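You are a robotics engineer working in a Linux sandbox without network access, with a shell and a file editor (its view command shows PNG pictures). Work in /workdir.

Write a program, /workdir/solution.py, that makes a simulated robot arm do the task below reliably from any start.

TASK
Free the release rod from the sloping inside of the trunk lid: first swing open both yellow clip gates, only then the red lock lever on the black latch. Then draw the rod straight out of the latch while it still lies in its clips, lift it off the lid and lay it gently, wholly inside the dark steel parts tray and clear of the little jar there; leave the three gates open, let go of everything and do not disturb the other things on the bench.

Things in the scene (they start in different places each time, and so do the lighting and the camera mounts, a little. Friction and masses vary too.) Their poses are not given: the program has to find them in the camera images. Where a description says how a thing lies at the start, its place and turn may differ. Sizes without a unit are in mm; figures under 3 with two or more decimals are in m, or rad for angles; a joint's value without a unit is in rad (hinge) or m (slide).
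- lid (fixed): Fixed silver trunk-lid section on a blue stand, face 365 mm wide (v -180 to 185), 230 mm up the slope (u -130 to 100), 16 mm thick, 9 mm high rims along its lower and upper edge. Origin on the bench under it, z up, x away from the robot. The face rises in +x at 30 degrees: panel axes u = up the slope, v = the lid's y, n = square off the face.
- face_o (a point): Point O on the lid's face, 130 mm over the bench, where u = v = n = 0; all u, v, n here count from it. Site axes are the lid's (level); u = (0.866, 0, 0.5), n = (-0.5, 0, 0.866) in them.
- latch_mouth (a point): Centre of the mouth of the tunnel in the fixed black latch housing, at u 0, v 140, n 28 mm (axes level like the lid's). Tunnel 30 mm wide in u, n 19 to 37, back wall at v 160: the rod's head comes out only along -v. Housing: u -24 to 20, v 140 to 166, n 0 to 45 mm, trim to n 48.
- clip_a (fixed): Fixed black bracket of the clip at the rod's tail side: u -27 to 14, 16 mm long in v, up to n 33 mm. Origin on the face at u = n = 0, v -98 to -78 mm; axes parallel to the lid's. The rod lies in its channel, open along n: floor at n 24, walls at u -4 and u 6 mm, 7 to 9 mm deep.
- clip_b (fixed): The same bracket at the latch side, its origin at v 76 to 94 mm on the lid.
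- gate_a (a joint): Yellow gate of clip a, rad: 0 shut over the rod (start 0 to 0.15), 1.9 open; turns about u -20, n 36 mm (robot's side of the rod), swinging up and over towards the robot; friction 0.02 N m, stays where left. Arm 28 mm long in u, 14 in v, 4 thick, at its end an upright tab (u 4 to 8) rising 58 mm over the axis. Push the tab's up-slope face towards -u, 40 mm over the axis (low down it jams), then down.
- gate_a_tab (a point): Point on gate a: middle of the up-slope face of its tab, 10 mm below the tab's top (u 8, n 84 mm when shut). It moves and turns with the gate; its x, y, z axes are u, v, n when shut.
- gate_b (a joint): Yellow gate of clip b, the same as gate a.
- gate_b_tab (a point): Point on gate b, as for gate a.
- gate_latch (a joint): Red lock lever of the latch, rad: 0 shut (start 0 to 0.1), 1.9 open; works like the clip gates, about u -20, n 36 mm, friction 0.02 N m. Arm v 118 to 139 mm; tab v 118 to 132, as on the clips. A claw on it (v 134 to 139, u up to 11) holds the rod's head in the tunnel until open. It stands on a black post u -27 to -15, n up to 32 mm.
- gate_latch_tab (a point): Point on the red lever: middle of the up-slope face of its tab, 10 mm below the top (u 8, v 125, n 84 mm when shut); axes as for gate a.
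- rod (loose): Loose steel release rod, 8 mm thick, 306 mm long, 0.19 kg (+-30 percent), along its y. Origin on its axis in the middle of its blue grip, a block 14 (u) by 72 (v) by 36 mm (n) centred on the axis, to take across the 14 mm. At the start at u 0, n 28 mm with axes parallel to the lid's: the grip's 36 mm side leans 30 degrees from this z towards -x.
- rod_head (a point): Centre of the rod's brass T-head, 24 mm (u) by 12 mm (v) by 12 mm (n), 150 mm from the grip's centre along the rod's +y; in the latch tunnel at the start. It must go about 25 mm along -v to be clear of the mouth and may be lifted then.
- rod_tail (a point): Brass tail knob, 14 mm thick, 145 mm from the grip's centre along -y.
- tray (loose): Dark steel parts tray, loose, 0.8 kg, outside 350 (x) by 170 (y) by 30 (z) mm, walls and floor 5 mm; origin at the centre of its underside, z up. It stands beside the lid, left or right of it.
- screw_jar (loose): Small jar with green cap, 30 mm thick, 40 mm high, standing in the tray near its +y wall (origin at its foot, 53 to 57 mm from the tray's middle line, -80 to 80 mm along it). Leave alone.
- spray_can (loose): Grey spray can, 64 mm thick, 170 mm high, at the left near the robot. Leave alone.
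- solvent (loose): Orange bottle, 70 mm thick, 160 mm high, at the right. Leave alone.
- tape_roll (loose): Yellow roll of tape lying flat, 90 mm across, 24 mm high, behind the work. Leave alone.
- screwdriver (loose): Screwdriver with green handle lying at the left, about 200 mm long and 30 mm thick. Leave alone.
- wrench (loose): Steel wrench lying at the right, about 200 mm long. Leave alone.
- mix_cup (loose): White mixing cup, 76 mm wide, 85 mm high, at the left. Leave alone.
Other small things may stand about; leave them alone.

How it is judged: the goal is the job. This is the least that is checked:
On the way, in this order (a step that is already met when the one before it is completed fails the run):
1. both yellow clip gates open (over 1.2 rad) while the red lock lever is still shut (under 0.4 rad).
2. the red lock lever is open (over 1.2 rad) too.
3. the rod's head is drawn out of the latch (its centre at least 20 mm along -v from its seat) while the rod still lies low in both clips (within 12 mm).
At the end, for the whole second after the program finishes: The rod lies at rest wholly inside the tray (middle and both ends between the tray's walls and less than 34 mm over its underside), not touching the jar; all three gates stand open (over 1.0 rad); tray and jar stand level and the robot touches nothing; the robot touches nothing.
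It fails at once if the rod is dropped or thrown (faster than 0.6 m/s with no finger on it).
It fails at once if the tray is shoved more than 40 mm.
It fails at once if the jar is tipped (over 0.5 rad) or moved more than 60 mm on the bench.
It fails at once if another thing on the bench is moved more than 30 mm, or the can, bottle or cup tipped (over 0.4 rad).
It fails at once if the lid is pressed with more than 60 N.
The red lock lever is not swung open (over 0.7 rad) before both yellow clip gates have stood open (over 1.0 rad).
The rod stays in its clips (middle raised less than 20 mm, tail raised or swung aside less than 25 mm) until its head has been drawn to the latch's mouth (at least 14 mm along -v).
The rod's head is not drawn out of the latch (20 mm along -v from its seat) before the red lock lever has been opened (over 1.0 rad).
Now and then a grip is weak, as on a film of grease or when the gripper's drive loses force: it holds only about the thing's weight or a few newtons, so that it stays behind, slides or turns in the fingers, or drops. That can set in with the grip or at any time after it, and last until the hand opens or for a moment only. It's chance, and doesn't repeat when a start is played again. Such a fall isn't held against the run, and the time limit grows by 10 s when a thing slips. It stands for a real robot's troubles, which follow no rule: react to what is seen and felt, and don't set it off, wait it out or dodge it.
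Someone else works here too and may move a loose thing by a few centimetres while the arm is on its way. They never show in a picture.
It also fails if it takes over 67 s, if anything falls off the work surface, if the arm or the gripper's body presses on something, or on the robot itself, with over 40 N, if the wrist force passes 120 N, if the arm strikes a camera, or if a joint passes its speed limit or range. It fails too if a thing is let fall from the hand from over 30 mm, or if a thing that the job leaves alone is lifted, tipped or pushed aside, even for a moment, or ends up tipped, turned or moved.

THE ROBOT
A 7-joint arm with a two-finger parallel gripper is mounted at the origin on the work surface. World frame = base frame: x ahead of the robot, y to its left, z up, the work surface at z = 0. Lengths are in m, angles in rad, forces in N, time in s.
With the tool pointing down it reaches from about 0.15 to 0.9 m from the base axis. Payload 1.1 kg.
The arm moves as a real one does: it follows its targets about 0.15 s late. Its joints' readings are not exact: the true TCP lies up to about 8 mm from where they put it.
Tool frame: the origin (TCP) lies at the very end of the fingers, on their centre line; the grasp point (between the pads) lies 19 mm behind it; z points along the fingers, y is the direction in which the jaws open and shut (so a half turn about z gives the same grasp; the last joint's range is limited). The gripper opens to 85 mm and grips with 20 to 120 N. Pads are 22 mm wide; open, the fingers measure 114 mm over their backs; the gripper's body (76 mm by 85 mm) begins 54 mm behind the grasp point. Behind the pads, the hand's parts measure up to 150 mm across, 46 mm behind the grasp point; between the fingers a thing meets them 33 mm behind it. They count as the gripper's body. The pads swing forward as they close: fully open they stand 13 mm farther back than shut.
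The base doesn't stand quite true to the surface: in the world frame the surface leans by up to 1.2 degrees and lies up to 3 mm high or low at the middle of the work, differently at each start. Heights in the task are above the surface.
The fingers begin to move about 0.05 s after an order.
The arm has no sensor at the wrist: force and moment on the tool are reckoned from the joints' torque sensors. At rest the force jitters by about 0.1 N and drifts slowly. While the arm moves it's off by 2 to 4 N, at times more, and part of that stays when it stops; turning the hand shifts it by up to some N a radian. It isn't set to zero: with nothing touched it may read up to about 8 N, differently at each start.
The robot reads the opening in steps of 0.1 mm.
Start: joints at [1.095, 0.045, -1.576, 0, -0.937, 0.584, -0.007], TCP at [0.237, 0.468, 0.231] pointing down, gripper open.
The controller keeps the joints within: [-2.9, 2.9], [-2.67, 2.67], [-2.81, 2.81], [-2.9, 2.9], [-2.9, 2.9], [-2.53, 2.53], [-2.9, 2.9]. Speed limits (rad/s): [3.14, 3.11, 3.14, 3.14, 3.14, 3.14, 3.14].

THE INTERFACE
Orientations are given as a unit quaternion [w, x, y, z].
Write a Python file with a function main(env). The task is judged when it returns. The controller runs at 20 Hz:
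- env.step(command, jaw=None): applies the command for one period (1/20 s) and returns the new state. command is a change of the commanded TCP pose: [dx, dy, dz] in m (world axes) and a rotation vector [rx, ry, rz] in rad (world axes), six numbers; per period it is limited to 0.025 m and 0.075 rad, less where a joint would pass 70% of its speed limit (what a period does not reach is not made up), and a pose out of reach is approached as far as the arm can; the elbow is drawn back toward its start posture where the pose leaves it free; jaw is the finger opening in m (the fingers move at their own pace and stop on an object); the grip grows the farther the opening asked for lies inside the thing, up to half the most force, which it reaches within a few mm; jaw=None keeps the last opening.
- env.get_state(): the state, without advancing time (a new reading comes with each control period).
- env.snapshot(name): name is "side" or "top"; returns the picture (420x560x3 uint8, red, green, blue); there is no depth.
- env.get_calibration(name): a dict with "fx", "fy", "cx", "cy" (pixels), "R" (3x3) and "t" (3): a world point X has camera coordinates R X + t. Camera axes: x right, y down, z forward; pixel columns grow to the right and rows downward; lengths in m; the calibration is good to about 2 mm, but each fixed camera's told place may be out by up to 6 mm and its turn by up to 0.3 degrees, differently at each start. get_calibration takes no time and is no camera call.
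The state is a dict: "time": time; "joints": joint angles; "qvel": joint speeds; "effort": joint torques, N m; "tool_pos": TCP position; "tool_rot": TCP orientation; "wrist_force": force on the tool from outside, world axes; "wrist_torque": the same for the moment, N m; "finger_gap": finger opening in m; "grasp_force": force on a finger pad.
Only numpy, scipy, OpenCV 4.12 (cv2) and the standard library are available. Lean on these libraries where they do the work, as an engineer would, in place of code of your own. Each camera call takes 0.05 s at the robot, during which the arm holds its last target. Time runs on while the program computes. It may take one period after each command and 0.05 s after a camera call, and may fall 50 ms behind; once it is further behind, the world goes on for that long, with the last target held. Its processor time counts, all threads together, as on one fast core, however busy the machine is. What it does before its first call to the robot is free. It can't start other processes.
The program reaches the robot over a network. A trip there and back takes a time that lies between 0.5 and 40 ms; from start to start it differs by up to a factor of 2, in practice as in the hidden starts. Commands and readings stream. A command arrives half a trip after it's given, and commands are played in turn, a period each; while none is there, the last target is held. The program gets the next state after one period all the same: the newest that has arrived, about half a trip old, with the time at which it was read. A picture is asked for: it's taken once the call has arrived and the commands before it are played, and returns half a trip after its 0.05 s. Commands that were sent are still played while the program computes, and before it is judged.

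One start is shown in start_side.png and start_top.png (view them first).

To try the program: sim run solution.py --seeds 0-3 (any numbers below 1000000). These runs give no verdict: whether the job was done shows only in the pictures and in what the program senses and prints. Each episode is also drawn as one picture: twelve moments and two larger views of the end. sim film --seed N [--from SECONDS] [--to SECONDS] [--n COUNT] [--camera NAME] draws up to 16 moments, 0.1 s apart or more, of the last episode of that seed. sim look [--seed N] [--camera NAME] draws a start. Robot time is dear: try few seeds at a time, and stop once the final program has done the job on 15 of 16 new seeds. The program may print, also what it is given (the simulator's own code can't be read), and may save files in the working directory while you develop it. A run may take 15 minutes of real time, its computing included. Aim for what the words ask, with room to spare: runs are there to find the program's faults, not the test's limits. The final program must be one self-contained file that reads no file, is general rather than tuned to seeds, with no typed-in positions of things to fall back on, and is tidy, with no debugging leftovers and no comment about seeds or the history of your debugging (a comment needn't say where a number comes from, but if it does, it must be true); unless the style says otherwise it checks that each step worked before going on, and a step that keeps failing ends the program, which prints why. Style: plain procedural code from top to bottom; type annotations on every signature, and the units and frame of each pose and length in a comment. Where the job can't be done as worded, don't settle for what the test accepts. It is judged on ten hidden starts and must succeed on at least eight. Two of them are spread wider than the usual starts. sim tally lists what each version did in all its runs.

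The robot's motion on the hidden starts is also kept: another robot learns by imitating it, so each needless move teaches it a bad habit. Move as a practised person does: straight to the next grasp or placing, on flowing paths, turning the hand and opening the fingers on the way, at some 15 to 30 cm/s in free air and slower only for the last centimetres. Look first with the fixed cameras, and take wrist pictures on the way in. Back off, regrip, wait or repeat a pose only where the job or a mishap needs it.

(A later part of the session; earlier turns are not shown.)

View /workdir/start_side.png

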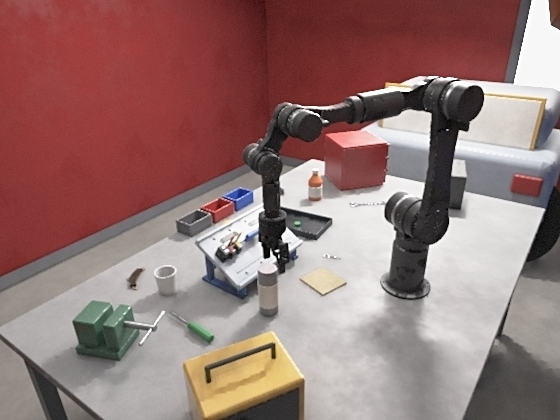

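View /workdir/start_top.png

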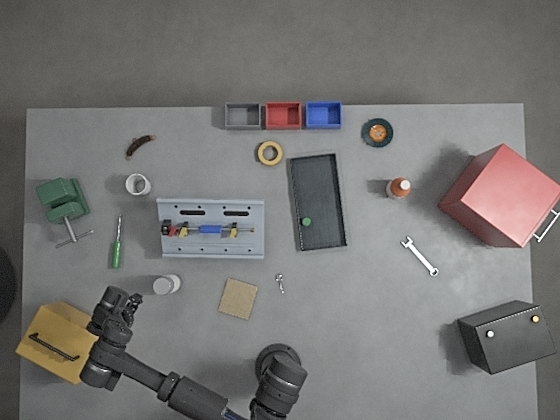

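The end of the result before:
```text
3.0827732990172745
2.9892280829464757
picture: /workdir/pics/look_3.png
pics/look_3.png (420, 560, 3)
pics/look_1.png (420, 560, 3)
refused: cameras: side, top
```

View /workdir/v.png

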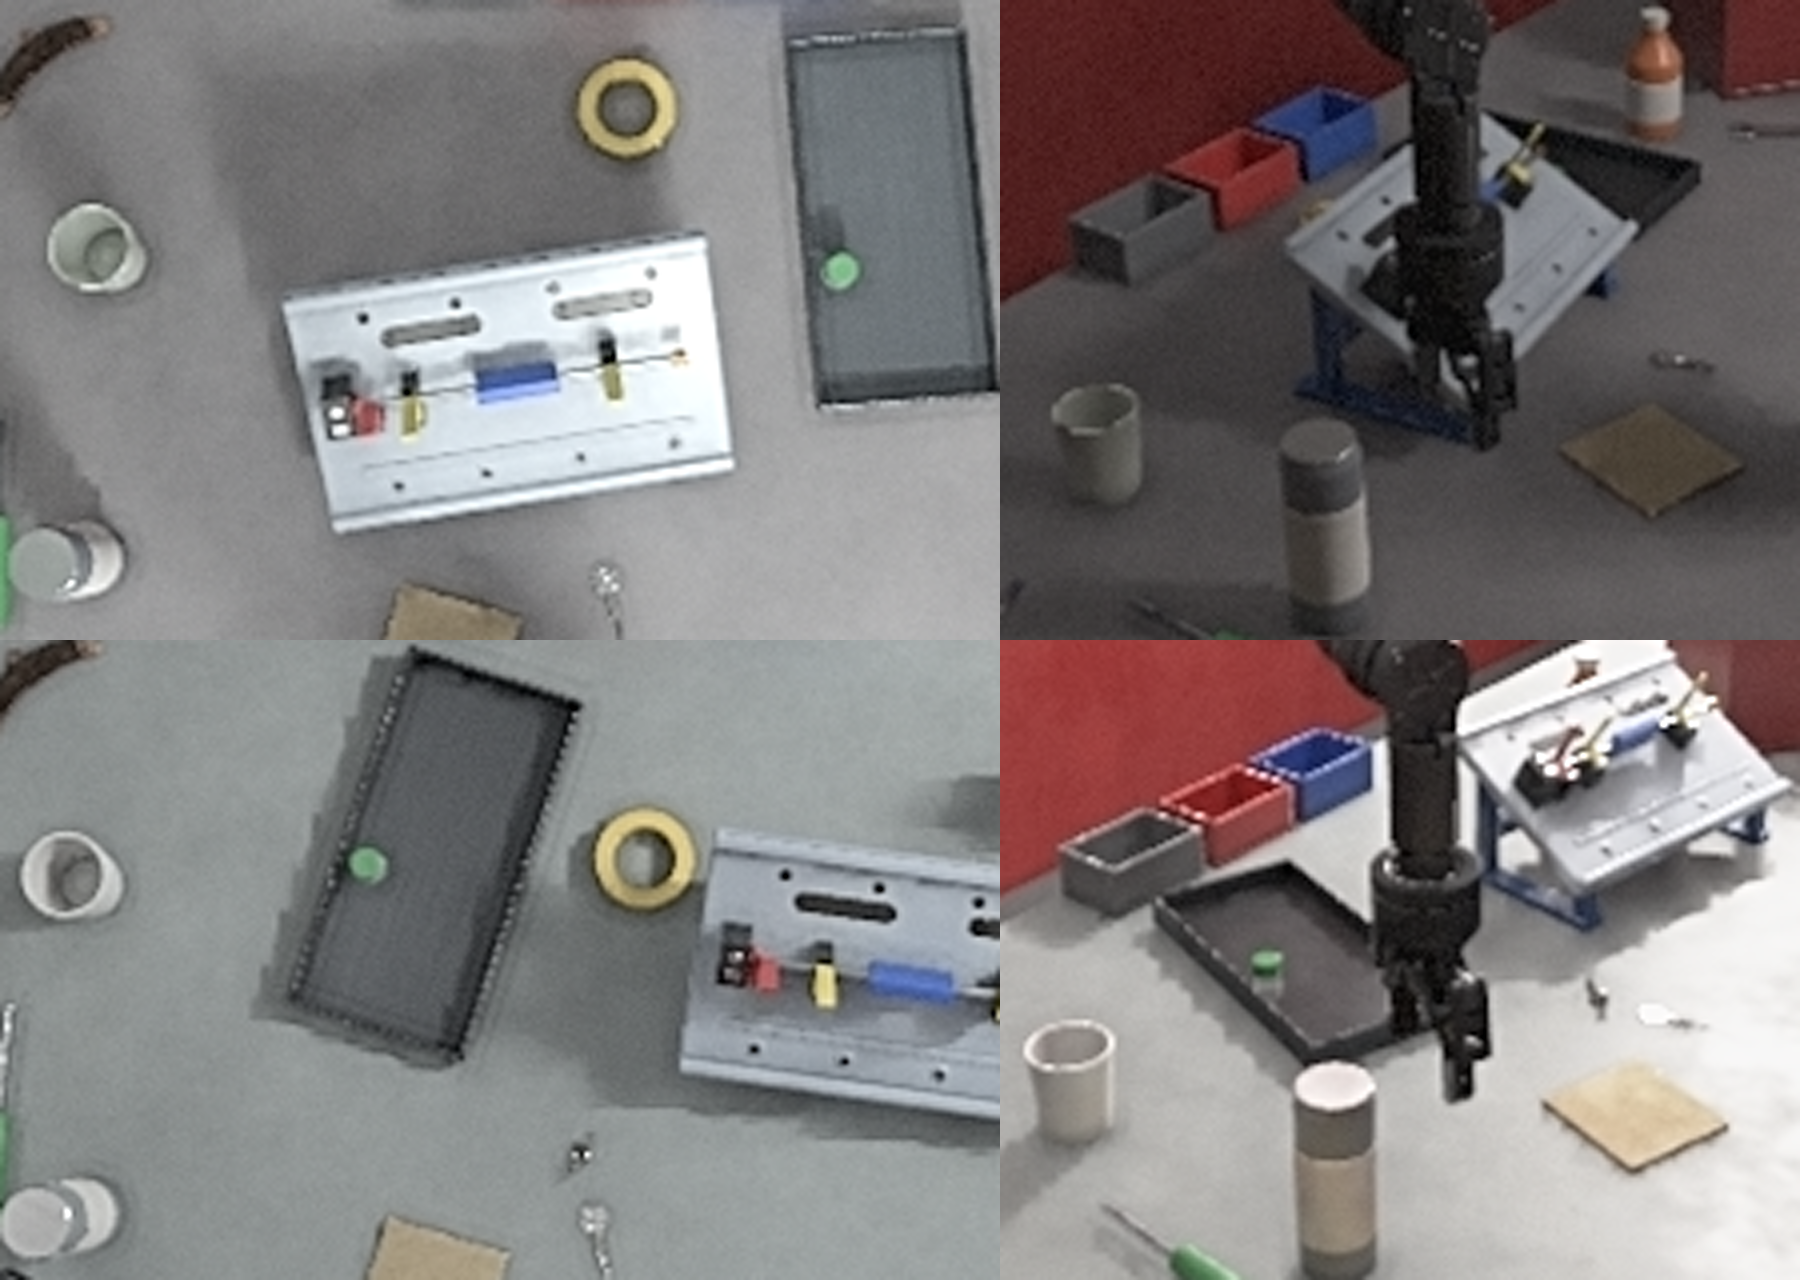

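```bash
cd /workdir; mkdir -p looks; for s in $(seq 0 39); do p=$(sim look --seed $s --camera top | awk '{print $2}'); mv $p looks/top_$s.png; done; python3 -c "
import cv2,numpy as np
for j in range(2):
  ims=[cv2.imread(f'looks/top_{s}.png')[90:350,80:480] for s in range(20*j,20*j+20)]
  cv2.imwrite(f'v{j}.png',np.vstack([np.hstack(ims[i*4:i*4+4]) for i in range(5)]))"
```

View /workdir/v0.png

View /workdir/v1.png

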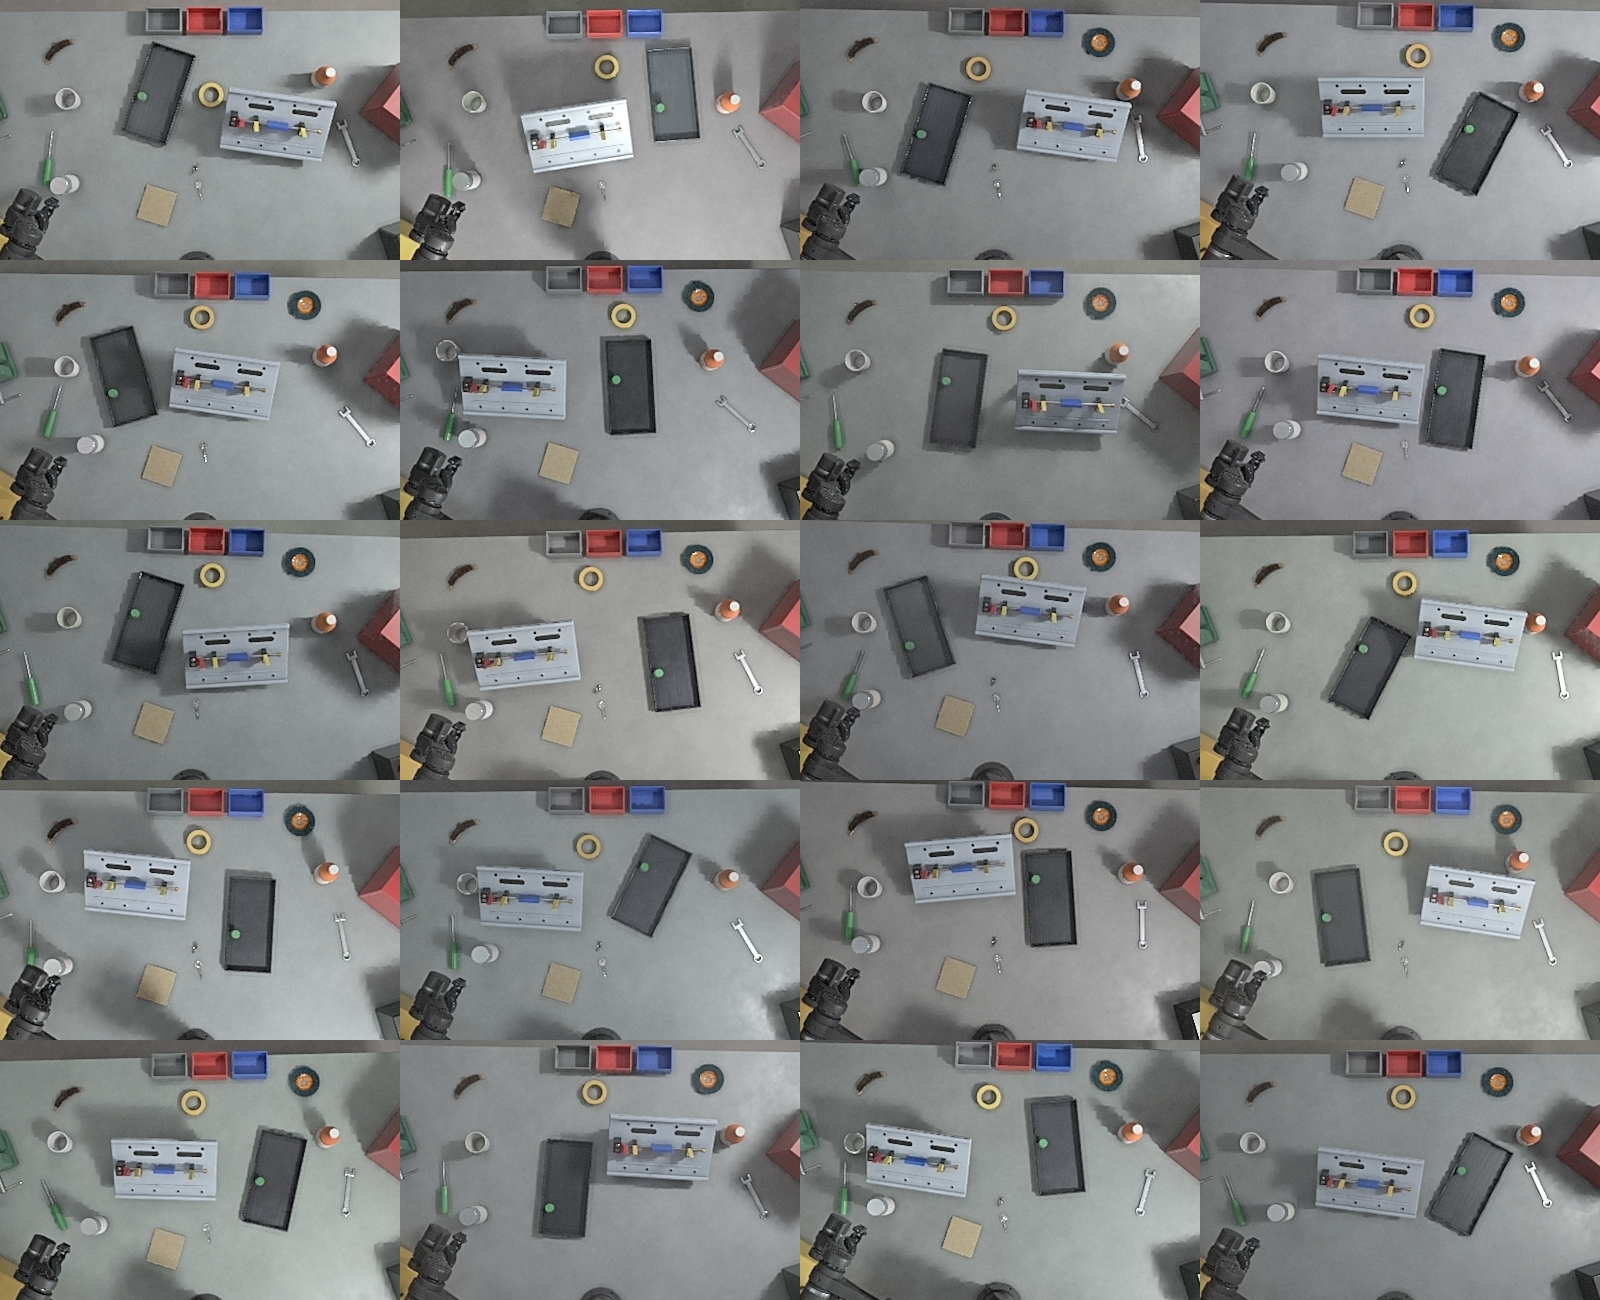

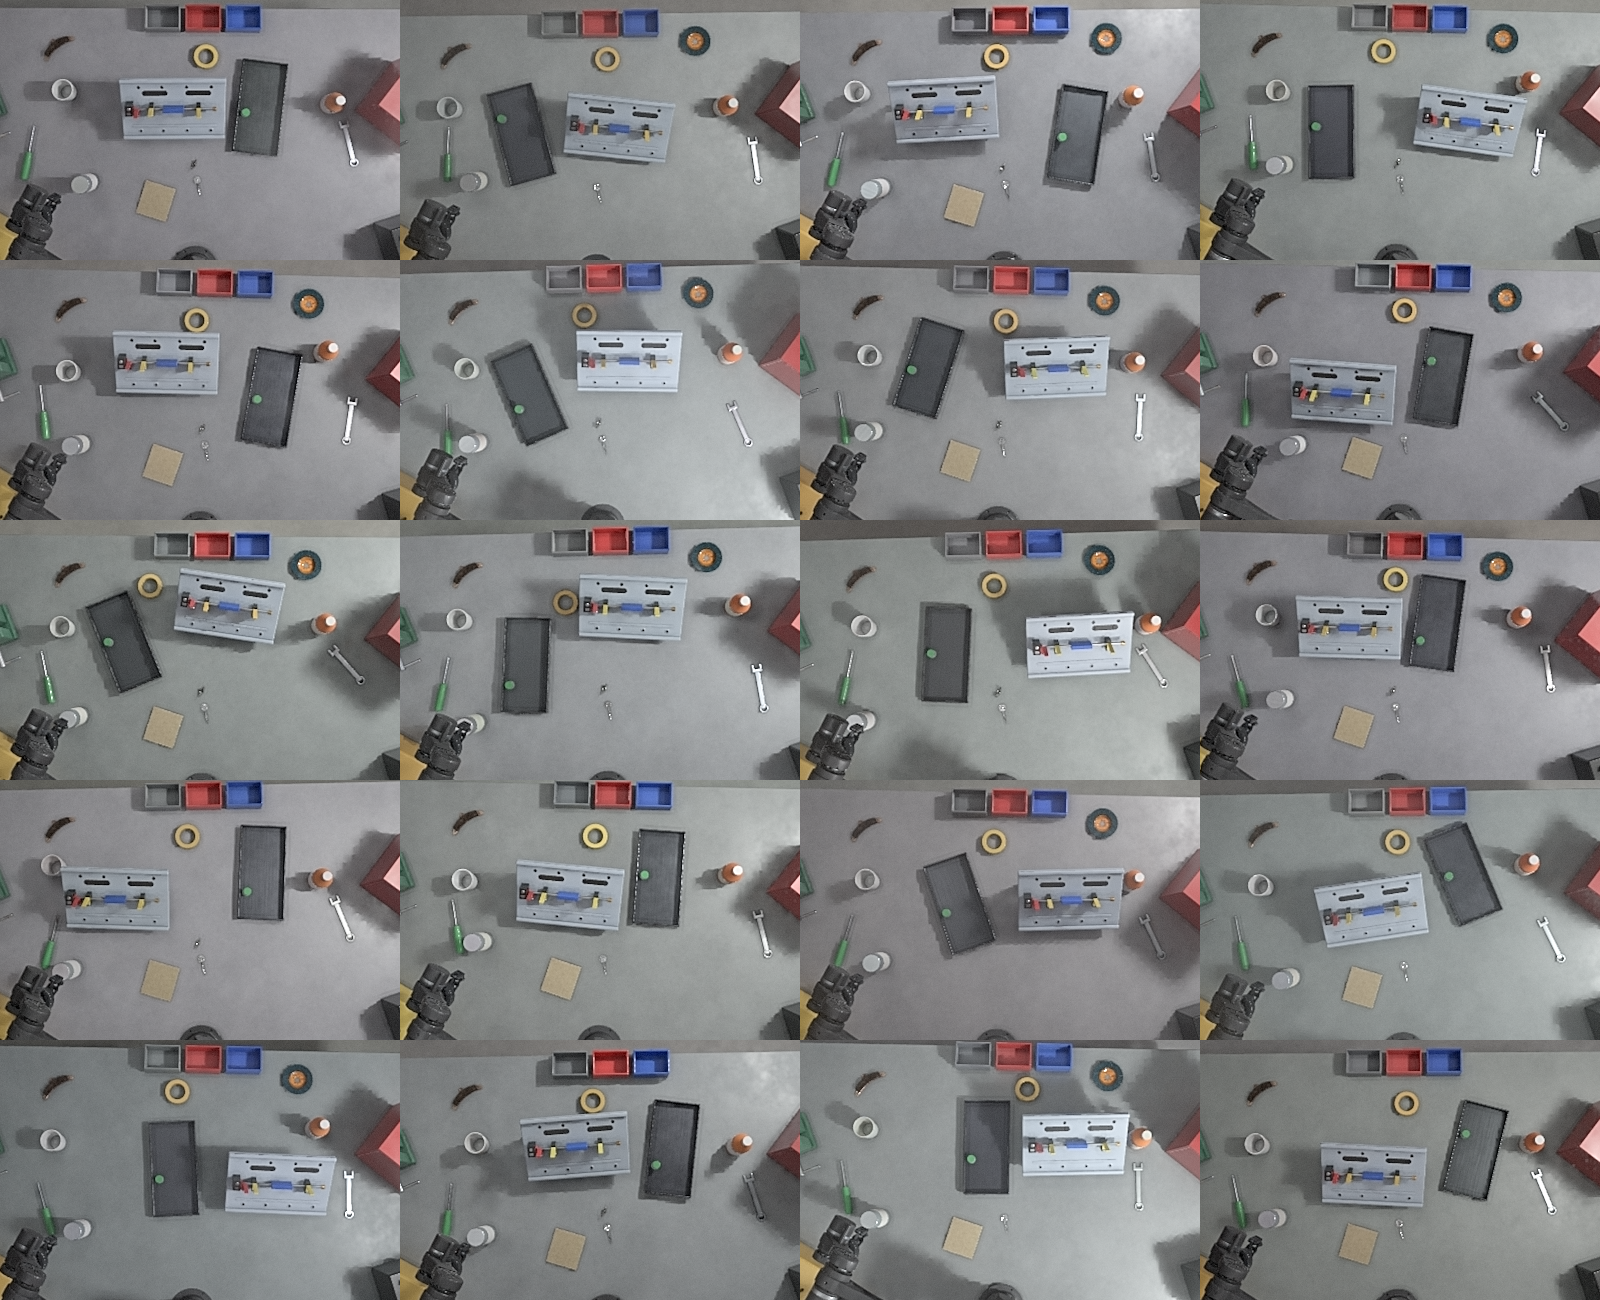

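```bash
cd /workdir; python3 -c "
import cv2,numpy as np
from scipy import ndimage
ims=[]
for s in (0,1,6,12,19,25,27,34,38):
  im=cv2.imread(f'looks/top_{s}.png'); f=im.astype(int)
  m=(f[...,0]-f[...,2]>60); m[:135]=0
  l,n=ndimage.label(m); k=np.argmax(np.bincount(l.ravel())[1:])+1
  y,x=[int(a) for a in ndimage.center_of_mass(l==k)]
  ims.append(cv2.resize(im[y-45:y+45,x-65:x+65],None,fx=5,fy=5,interpolation=cv2.INTER_CUBIC))
  print(s,im[y,x,::-1])
cv2.imwrite('v.png',np.vstack([np.hstack(ims[i*3:i*3+3]) for i in range(3)]))"
```

View /workdir/v.png

```text
0 [ 98 126 198]
1 [ 60  86 151]
6 [ 80 103 167]
12 [ 79 102 166]
19 [ 68  87 140]
25 [114 134 191]
27 [ 77  99 166]
34 [ 87 111 185]
38 [114 141 205]
```

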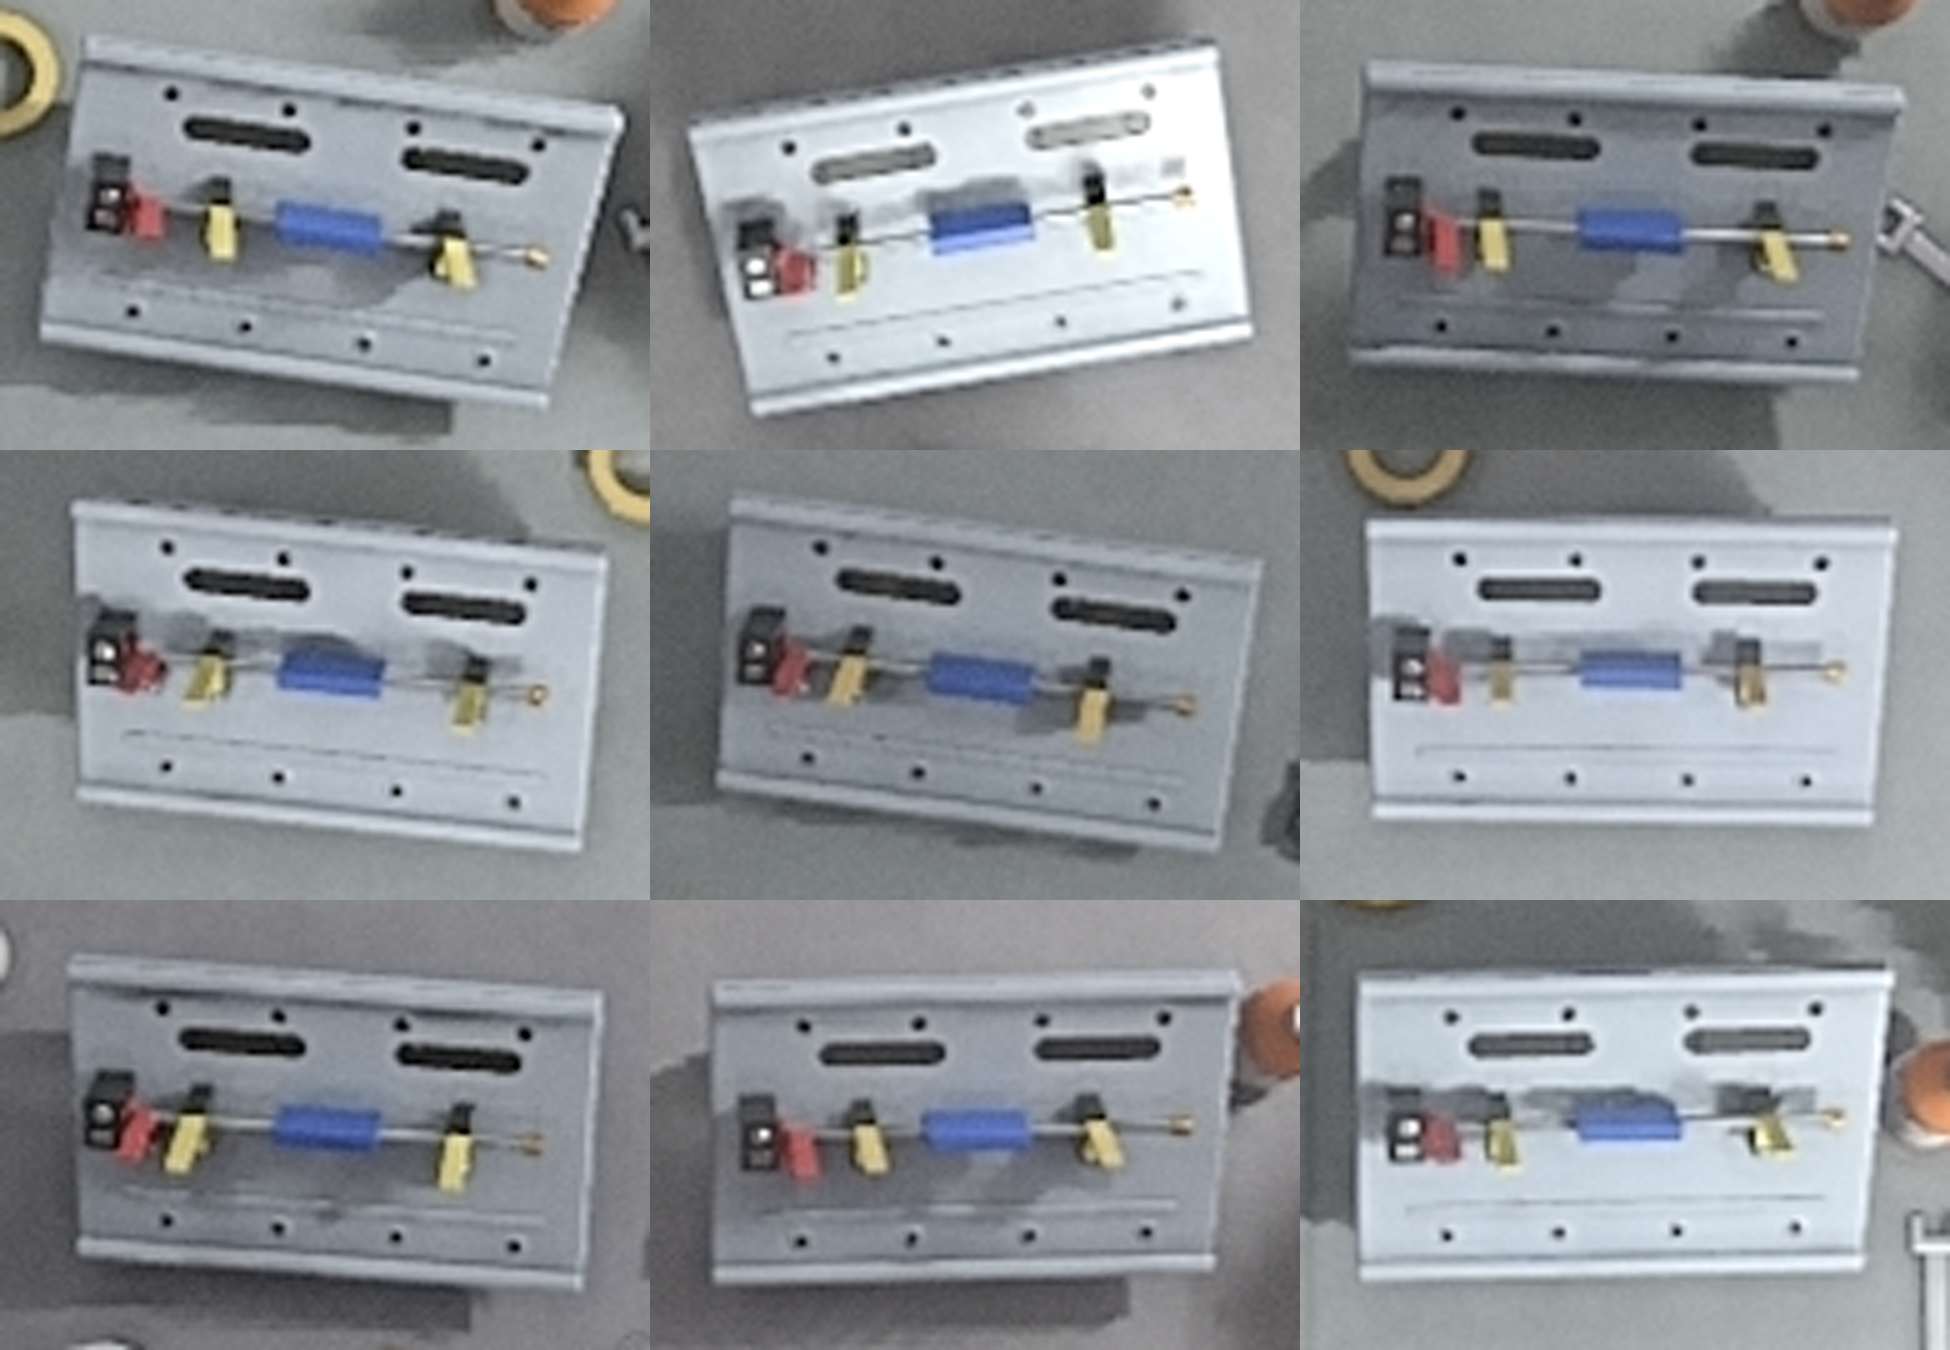

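```bash
cd /workdir; cat > p_vision.py <<'E'
from typing import Any, Callable, NamedTuple

import cv2
import numpy as np
from scipy import interpolate, ndimage, optimize
from scipy.spatial.transform import Rotation

Array = np.ndarray
Camera = dict[str, Any]
MM = 0.001
SLOPE = np.radians(30.0)
FACE_HEIGHT = 0.130
TRAY_HALF = np.array([0.175, 0.085])
TRAY_HEIGHT = 0.030

class Failure(Exception):
    pass

class Frame(NamedTuple):
    origin: Array
    axes: Array

def to_world(frame: Frame, points: Any) -> Array:
    return frame.origin + np.asarray(points) @ frame.axes.T

def to_local(frame: Frame, points: Array) -> Array:
    return (points - frame.origin) @ frame.axes

def lid_frame(pose: Array) -> Frame:
    axes = Rotation.from_euler("ZY", [pose[2], -SLOPE]).as_matrix()
    return Frame(np.array([pose[0], pose[1], FACE_HEIGHT]), axes)

def tray_frame(pose: Array) -> Frame:
    return Frame(np.array([pose[0], pose[1], 0.0]), Rotation.from_euler("Z", pose[2]).as_matrix())

def project(cam: Camera, points: Array) -> Array:
    p = points @ cam["R"].T + cam["t"]
    return p[..., :2] / p[..., 2:] * [cam["fx"], cam["fy"]] + [cam["cx"], cam["cy"]]

def back_project(cam: Camera, pixel: Array, height: float) -> Array:
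    eye = -cam["R"].T @ cam["t"]
    ray = cam["R"].T @ [(pixel[0] - cam["cx"]) / cam["fx"], (pixel[1] - cam["cy"]) / cam["fy"], 1.0]
    return eye + ray * (height - eye[2]) / ray[2]

def sample(channel: Array, pixels: Array) -> Array:
    return ndimage.map_coordinates(channel, [pixels[..., 1], pixels[..., 0]], order=1, mode="nearest")

def colour(image: Array, name: str) -> Array:
    r, g, b = cv2.split(image.astype(np.float32))
    excess = {"blue": b - np.maximum(r, g), "green": g - np.maximum(r, b),
              "red": r - np.maximum(g, b) - np.abs(g - b), "yellow": np.minimum(r, g) - b}[name]
    return excess / (np.maximum(np.maximum(r, g), b) + 25.0)

def log_grey(image: Array) -> Array:
    return np.log(cv2.cvtColor(image, cv2.COLOR_RGB2GRAY).astype(np.float32) + 20.0)

def blobs(strength: Array, level: float, smallest: int, largest: int) -> list[Array]:
    count, labels, stats, _ = cv2.connectedComponentsWithStats((strength > level).astype(np.uint8))
    found = []
    for k in range(1, count):
        x, y, w, h, area = stats[k]
        if smallest <= area <= largest:
            rows, cols = np.nonzero(labels[y:y + h, x:x + w] == k)
            found.append(np.column_stack([cols + x, rows + y]).astype(float))
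    return found

def fit_outline(channel: Array, cam: Camera, make_frame: Callable[[Array], Frame], pose: Array,
                points: Array, outward: Array, reaches: tuple[float, ...], usable: Array) -> tuple[Array, Array]:
    """points: (pieces, samples, 3)"""
    for reach in reaches:
        frame = make_frame(pose)
        pixels = project(cam, to_world(frame, points))
        along = pixels[:, -1] - pixels[:, 0]
        normal = np.column_stack([along[:, 1], -along[:, 0]]) / np.linalg.norm(along, axis=1)[:, None]
        out = project(cam, to_world(frame, points[:, 0] + 0.01 * outward)) - pixels[:, 0]
        normal *= np.sign(np.sum(normal * out, axis=1))[:, None]
        shifts = np.arange(-reach - 0.75, reach + 0.76, 0.125)
        profile = sample(channel, pixels[:, :, None] + shifts[:, None] * normal[:, None, None]).mean(axis=1)
        fall = profile[:, :-12] - profile[:, 12:]
        seen = pixels.mean(axis=1) + normal * shifts[6:-6][fall.argmax(axis=1)][:, None]
        sharp = usable & (fall.max(axis=1) > 0.06)
        def misfit(p: Array) -> Array:
            return np.sum((project(cam, to_world(make_frame(p), points.mean(axis=1))) - seen) * normal, axis=1)
        pose = optimize.least_squares(lambda p: misfit(p) * sharp, pose, loss="cauchy", f_scale=0.5,
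                                      x_scale=[0.01, 0.01, 0.05], xtol=1e-4, ftol=1e-4, max_nfev=15).x
    return pose, sharp & (np.abs(misfit(pose)) < 1.0)

def edge_pieces(edges: list[tuple[Any, Any, Any, int]]) -> tuple[Array, Array]:
    points = [np.linspace(a, b, 8 * count).reshape(count, 8, 3) for a, b, _, count in edges]
    outward = [np.tile(direction, (count, 1)) for _, _, direction, count in edges]
    return np.concatenate(points), np.concatenate(outward)

def find_lid(image: Array, cam: Camera) -> Frame:
    grip_height = FACE_HEIGHT + 0.030
    red, yellow = colour(image, "red"), colour(image, "yellow")
    levers = [back_project(cam, b.mean(axis=0), grip_height + 0.02) for b in blobs(red, 0.2, 8, 200)]
    best, pose = 0.0, None
    for blob in blobs(colour(image, "blue"), 0.15, 70, 330):
        grip = back_project(cam, blob.mean(axis=0), grip_height)
        for lever in levers:
            dx, dy, _ = lever - grip
            if abs(np.hypot(dx, dy) - 0.128) > 0.02:
                continue
            yaw = np.arctan2(-dx, dy) - 0.13
            guess = np.array([grip[0] + 0.016 * np.cos(yaw), grip[1] + 0.016 * np.sin(yaw), yaw])
            spots = np.stack(np.meshgrid([-10, 0, 10], np.arange(70, 105, 4), [40, 70]), axis=-1) * MM
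            score = min(sample(yellow, project(cam, to_world(lid_frame(guess), spots * [1, side, 1]))).max()
                        for side in (-1, 1))
            if score > best:
                best, pose = score, guess
    if best < 0.1:
        raise Failure("the lid is not in the picture")
    points, outward = edge_pieces([
        ([-130, -170, 0], [-130, 175, 0], [-1, 0, 0], 10), ([100, -170, 5], [100, 175, 5], [1, 0, 0], 10),
        ([-120, -180, 0], [90, -180, 0], [0, -1, 0], 6), ([-120, 185, 0], [90, 185, 0], [0, 1, 0], 6)])
    channel = log_grey(image) + 4.0 * np.clip(colour(image, "blue"), -0.03, 0.1)
    pose2, good = fit_outline(channel, cam, lid_frame, pose, points * MM, outward, (4.0, 2.0, 1.5), np.ones(32, bool))
    return pose, pose2, good, points*MM

def tray_outline(cam: Camera, pose: Array) -> tuple[Array, Array]:
    eye = to_local(tray_frame(pose), -cam["R"].T @ cam["t"])
    edges = []
    for axis, count in ((0, 5), (1, 10)):
        for side in (-1, 1):
            outward = side * np.eye(3)[axis]
            along = np.eye(3)[1 - axis] * (TRAY_HALF[1 - axis] - 0.008)
            middle = outward * TRAY_HALF[axis] + [0, 0, 0.0 if eye @ outward > TRAY_HALF[axis] else TRAY_HEIGHT]
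            edges.append((middle - along, middle + along, outward, count))
    return edge_pieces(edges)

def search_tray(image: Array, cam: Camera) -> Array:
    grey = cv2.GaussianBlur(log_grey(image), (0, 0), 0.8)
    best, found = 0.0, None
    cell = 0.005
    xs, ys = np.arange(-62, 63) * cell, np.arange(-44, 17) * cell
    grid = np.stack(np.meshgrid(xs, ys, [0.015], indexing="ij"), axis=-1)[:, :, 0]
    for blob in blobs(colour(image, "green"), 0.13, 25, 130):
        if np.ptp(blob, axis=0).max() > 14:
            continue
        jar = back_project(cam, blob.mean(axis=0), 0.045)
        for yaw in np.radians(np.arange(-180, 180, 3)):
            frame = tray_frame(np.array([jar[0], jar[1], yaw]))
            pixels = project(cam, to_world(frame, grid)).astype(np.float32)
            view = cv2.remap(grey, pixels, None, cv2.INTER_LINEAR, borderMode=cv2.BORDER_REPLICATE)
            across_x = cv2.blur(np.clip(np.roll(view, -1, 0) - np.roll(view, 1, 0), -0.3, 0.3), (31, 1))
            across_y = cv2.blur(np.clip(np.roll(view, -1, 1) - np.roll(view, 1, 1), -0.3, 0.3), (1, 67))
            i, j = np.meshgrid(np.arange(36, 89), np.arange(18, 43), indexing="ij")
            sides = np.array([across_x[i + 35, j], -across_x[i - 35, j], across_y[i, j + 17], -across_y[i, j - 17]])
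            score = sides.mean(axis=0) + sides.min(axis=0)
            k = np.unravel_index(score.argmax(), score.shape)
            if score[k] > best:
                best, found = score[k], np.append(to_world(frame, grid[i[k], j[k]])[:2], yaw)
    return found, best
E
cat > t1.py <<'E'
from p_vision import *
import pickle,time
cam=pickle.load(open("data/g1.pkl","rb"))["top_cal"]
ims=[]
for s in range(40):
    im=cv2.imread(f"looks/top_{s}.png")[:,:,::-1].copy()
    t=time.time(); p0,p,good,pts=find_lid(im,cam); t1=time.time()
    tp,sc=search_tray(im,cam); t2=time.time()
    tpts,out=tray_outline(cam,tp)
    tp2,g2=fit_outline(-log_grey(im),cam,tray_frame,tp,tpts,out,(3,1.5),np.ones(30,bool))
    print(s,(p*[1e3,1e3,57.3]).round(1),((p-p0)*[1e3,1e3,57.3]).round(1),good.sum(),(tp2*[1e3,1e3,57.3]).round(1),((tp2-tp)*[1e3,1e3,57.3]).round(1),g2.sum(),round(float(sc),2),round(t1-t,3),round(t2-t1,3))
    big=cv2.resize(im,None,fx=3,fy=3,interpolation=cv2.INTER_CUBIC)
    for f,P,G in((lid_frame(p),pts,good),(tray_frame(tp2),tpts,g2)):
        for q,g in zip(project(cam,to_world(f,P.mean(1))),G): cv2.circle(big,tuple(((q+.5)*3-.5).round().astype(int)),2,(0,255,0) if g else (255,0,0),-1)
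    ims.append(big[330:870,390:1290])
cv2.imwrite("v.png",np.vstack([np.hstack([ims[a],ims[b]]) for a,b in((1,6),(19,22),(31,38))])[:,:,::-1])
E
python3 t1.py
```

View /workdir/v.png

```text
0 [ 555.9 -282.1   -8.9] [ 5.6 -2.   2.5] 22 [667.5 140.9 -21.2] [-0.9  0.2 -0.2] 20 0.42 0.036 0.071
1 [515.   63.4   8.4] [-5.9  2.9  2.8] 26 [ 668.1 -279.1    3.6] [-3.6  0.5 -2.4] 22 0.3 0.022 0.072
2 [ 549.4 -267.4   -7.3] [ 2.1 -0.2  4.2] 22 [513.1 216.9 -16.8] [ 0.3 -1.6  1.2] 23 0.41 0.035 0.075
3 [ 6.153e+02  8.180e+01 -6.000e-01] [0.2 1.4 2.2] 28 [ 476.9 -289.9  -28.7] [-3.9  2.8  1.3] 25 0.45 0.022 0.089
4 [554.4 -93.7  -8.4] [-0.8  1.2  3.4] 26 [587.5 273.5  17.3] [ 0.5  3.6 -0.7] 22 0.51 0.028 0.083
5 [547.2 285.5  -3.5] [-3.7  1.3  3.4] 30 [ 544.5 -121.6    2. ] [ 1.   3.9 -1. ] 24 0.55 0.033 0.083
6 [ 496.8 -256.2   -3.1] [ 3.7 -1.9  1. ] 18 [500.7 142.2  -7.8] [-1.6 -2.5  1.2] 30 0.38 0.022 0.068
7 [536.5  77.5  -6.7] [ -3.4 -14.6   2.6] 20 [ 496.3 -212.1   -9.4] [ 0.3 -2.2 -0.4] 26 0.33 0.023 0.071
8 [ 512.3 -139.6    3.4] [-1.1  2.7  3.1] 25 [634.4 185.2 -17.8] [1.8 2.8 0.2] 27 0.5 0.032 0.079
9 [517.3 245.4   5.6] [-2.9  1.   2.3] 31 [ 487.1 -270.7    6.2] [1.8 0.4 0.2] 22 0.46 0.025 0.079
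10 [ 670.6 -121.8   -8.1] [ 0.9 -0.5  2.1] 25 [621.9 292.7  17.7] [ 0.2  3.5 -0.3] 20 0.45 0.024 0.068
11 [ 584.7 -257.8   -8. ] [-0.5 -2.6  3.4] 25 [461.1  94.9 -27. ] [-0.3 -5.4  0. ] 23 0.43 0.032 0.072
12 [623.3 205.7  -6.6] [-3.5  0.8  2.1] 31 [ 480.5 -192.9   -4.1] [ 6.6  0.4 -1.1] 27 0.43 0.023 0.078
13 [577.  226.2  -4.2] [-1.7  0.2  2. ] 31 [ 622.9 -199.4  -26.7] [-0.6  0.1  0.3] 23 0.42 0.026 0.074
14 [681.4 117.9   4.4] [-1.3  2.3  2.1] 32 [ 577.8 -196.6    2.6] [ 1.3 -0.2 -0.4] 25 0.39 0.043 0.07
15 [ 559.4 -281.2   -9.3] [-2.2 -1.7  3.2] 23 [508.1 207.1   6.3] [ 2.6 -3.7  0.3] 15 0.46 0.024 0.073
16 [537.2 109.1  -1.9] [-3.2  2.1  3.4] 22 [ 496.6 -283.6  -13.5] [ 3.8  2.1 -1.5] 24 0.53 0.025 0.083
17 [ 611.6 -225.3   -3.4] [ 0.3 -0.5  2.1] 25 [466.4 116.8  -5.1] [0.1 2.4 0.9] 29 0.42 0.025 0.075
18 [570.  270.8  -9.5] [-1.8  0.3  2.8] 25 [ 617.4 -222.6    4.8] [-2.1  2.3 -1.2] 26 0.32 0.022 0.085
19 [490.6  94.5  -8.1] [-1.4  3.2  2.7] 25 [ 475.  -265.9  -28.6] [-2.8 -0.3  1.4] 27 0.39 0.023 0.07
20 [610.6  76.6  -0. ] [0.7 0.9 2.1] 31 [ 615.2 -229.9   -7.7] [-1.  -1.7  1.3] 25 0.37 0.027 0.074
21 [541.9 -78.1  -6.4] [-0.7  2.2  2.2] 30 [517.  282.3  14.6] [-3.4  2.4 -0.4] 28 0.42 0.033 0.071
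22 [613.6 176.9   2.6] [ 5.2 -1.   2.4] 21 [ 520.1 -294.3   -9.8] [ 1.7 -2.6 -0.8] 19 0.24 0.025 0.073
23 [ 564.1 -256.    -7.5] [ 1.5 -1.5  4. ] 23 [ 5.230e+02  2.478e+02 -1.000e-01] [-2.1  2.5 -0.1] 15 0.48 0.028 0.073
24 [630.3 100.9  -1.8] [-0.5  3.9  2.7] 24 [ 499.1 -269.3  -10.7] [-2.2  0.  -1.7] 29 0.3 0.037 0.069
25 [ 635.4 -111.2   -1.3] [-1.1  2.8  2.3] 25 [518.  256.5  22.5] [ 2.   4.4 -1.5] 15 0.46 0.026 0.074
26 [ 612.6 -213.1    1.5] [ 1.4 -2.7  2.5] 21 [615.6 246.7 -16.7] [-2.1 -3.2  1.3] 19 0.5 0.032 0.069
27 [535.  183.2  -4.9] [4.7 0.3 2.1] 23 [ 577.5 -166.7  -10.4] [-6.6 -1.7 -1.4] 26 0.3 0.021 0.072
28 [ 689.3 -114.2   -9. ] [3.5 1.4 2.9] 19 [565.7 274.   21.6] [-0.1 -2.3  0.6] 17 0.41 0.033 0.065
29 [ 683.4 -126.1   -3.1] [ 0.4 -0.7  3.2] 32 [475.9 255.3  -2.5] [-0.4 -2.8  0.5] 20 0.43 0.022 0.077
30 [ 549.7 -288.3    2.7] [-3.  -1.1  2.1] 30 [517.3 187.7  -2.9] [-5.   0.1  0.1] 28 0.37 0.027 0.076
31 [614.7 159.7  -2.3] [-1.4  1.8  3. ] 31 [ 634.1 -147.    -8.6] [-1.5 -0.   0.4] 25 0.32 0.02 0.147
32 [575.7 274.6  -2. ] [-1.4  0.5  3.3] 25 [ 666.3 -237.2   -2.8] [-1.6 -0.8  0.2] 30 0.35 0.035 0.071
33 [592.4  90.9  -6. ] [ 6.  -1.3  2.6] 22 [ 646.6 -236.3   -4.8] [-3.   2.4 -1.8] 16 0.22 0.024 0.071
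34 [ 573.  -253.3    0.6] [2.5 2.2 0.9] 18 [557.  143.2  18.4] [ 1.1 -0.5  0.4] 24 0.35 0.031 0.075
35 [534.2  80.6   8.2] [-2.2  1.8  2.4] 32 [ 662.5 -241.4   21.4] [ 1.3 -0.5  0.4] 26 0.34 0.021 0.072
36 [ 484.  -288.6   -2.8] [-1.1  1.2  2.2] 21 [537.4  88.2   2.4] [-1.7  3.9 -3.6] 30 0.28 0.028 0.073
37 [616.5  67.1   4.1] [-2.7  1.7  2.7] 21 [ 605.  -274.3   -7. ] [-1.9 -1.7 -1. ] 30 0.34 0.019 0.066
38 [ 6.210e+02 -2.726e+02  6.000e-01] [-2.1  2.4  2.7] 28 [618.7  39.1  -1.3] [ 2.3  2.2 -1.3] 24 0.37 0.041 0.078
39 [520.5  79.1  -4.3] [1.3 1.7 0.9] 18 [ 600.9 -275.   -14.8] [ 1.3 11.1  0.3] 19 0.43 0.022 0.081
```

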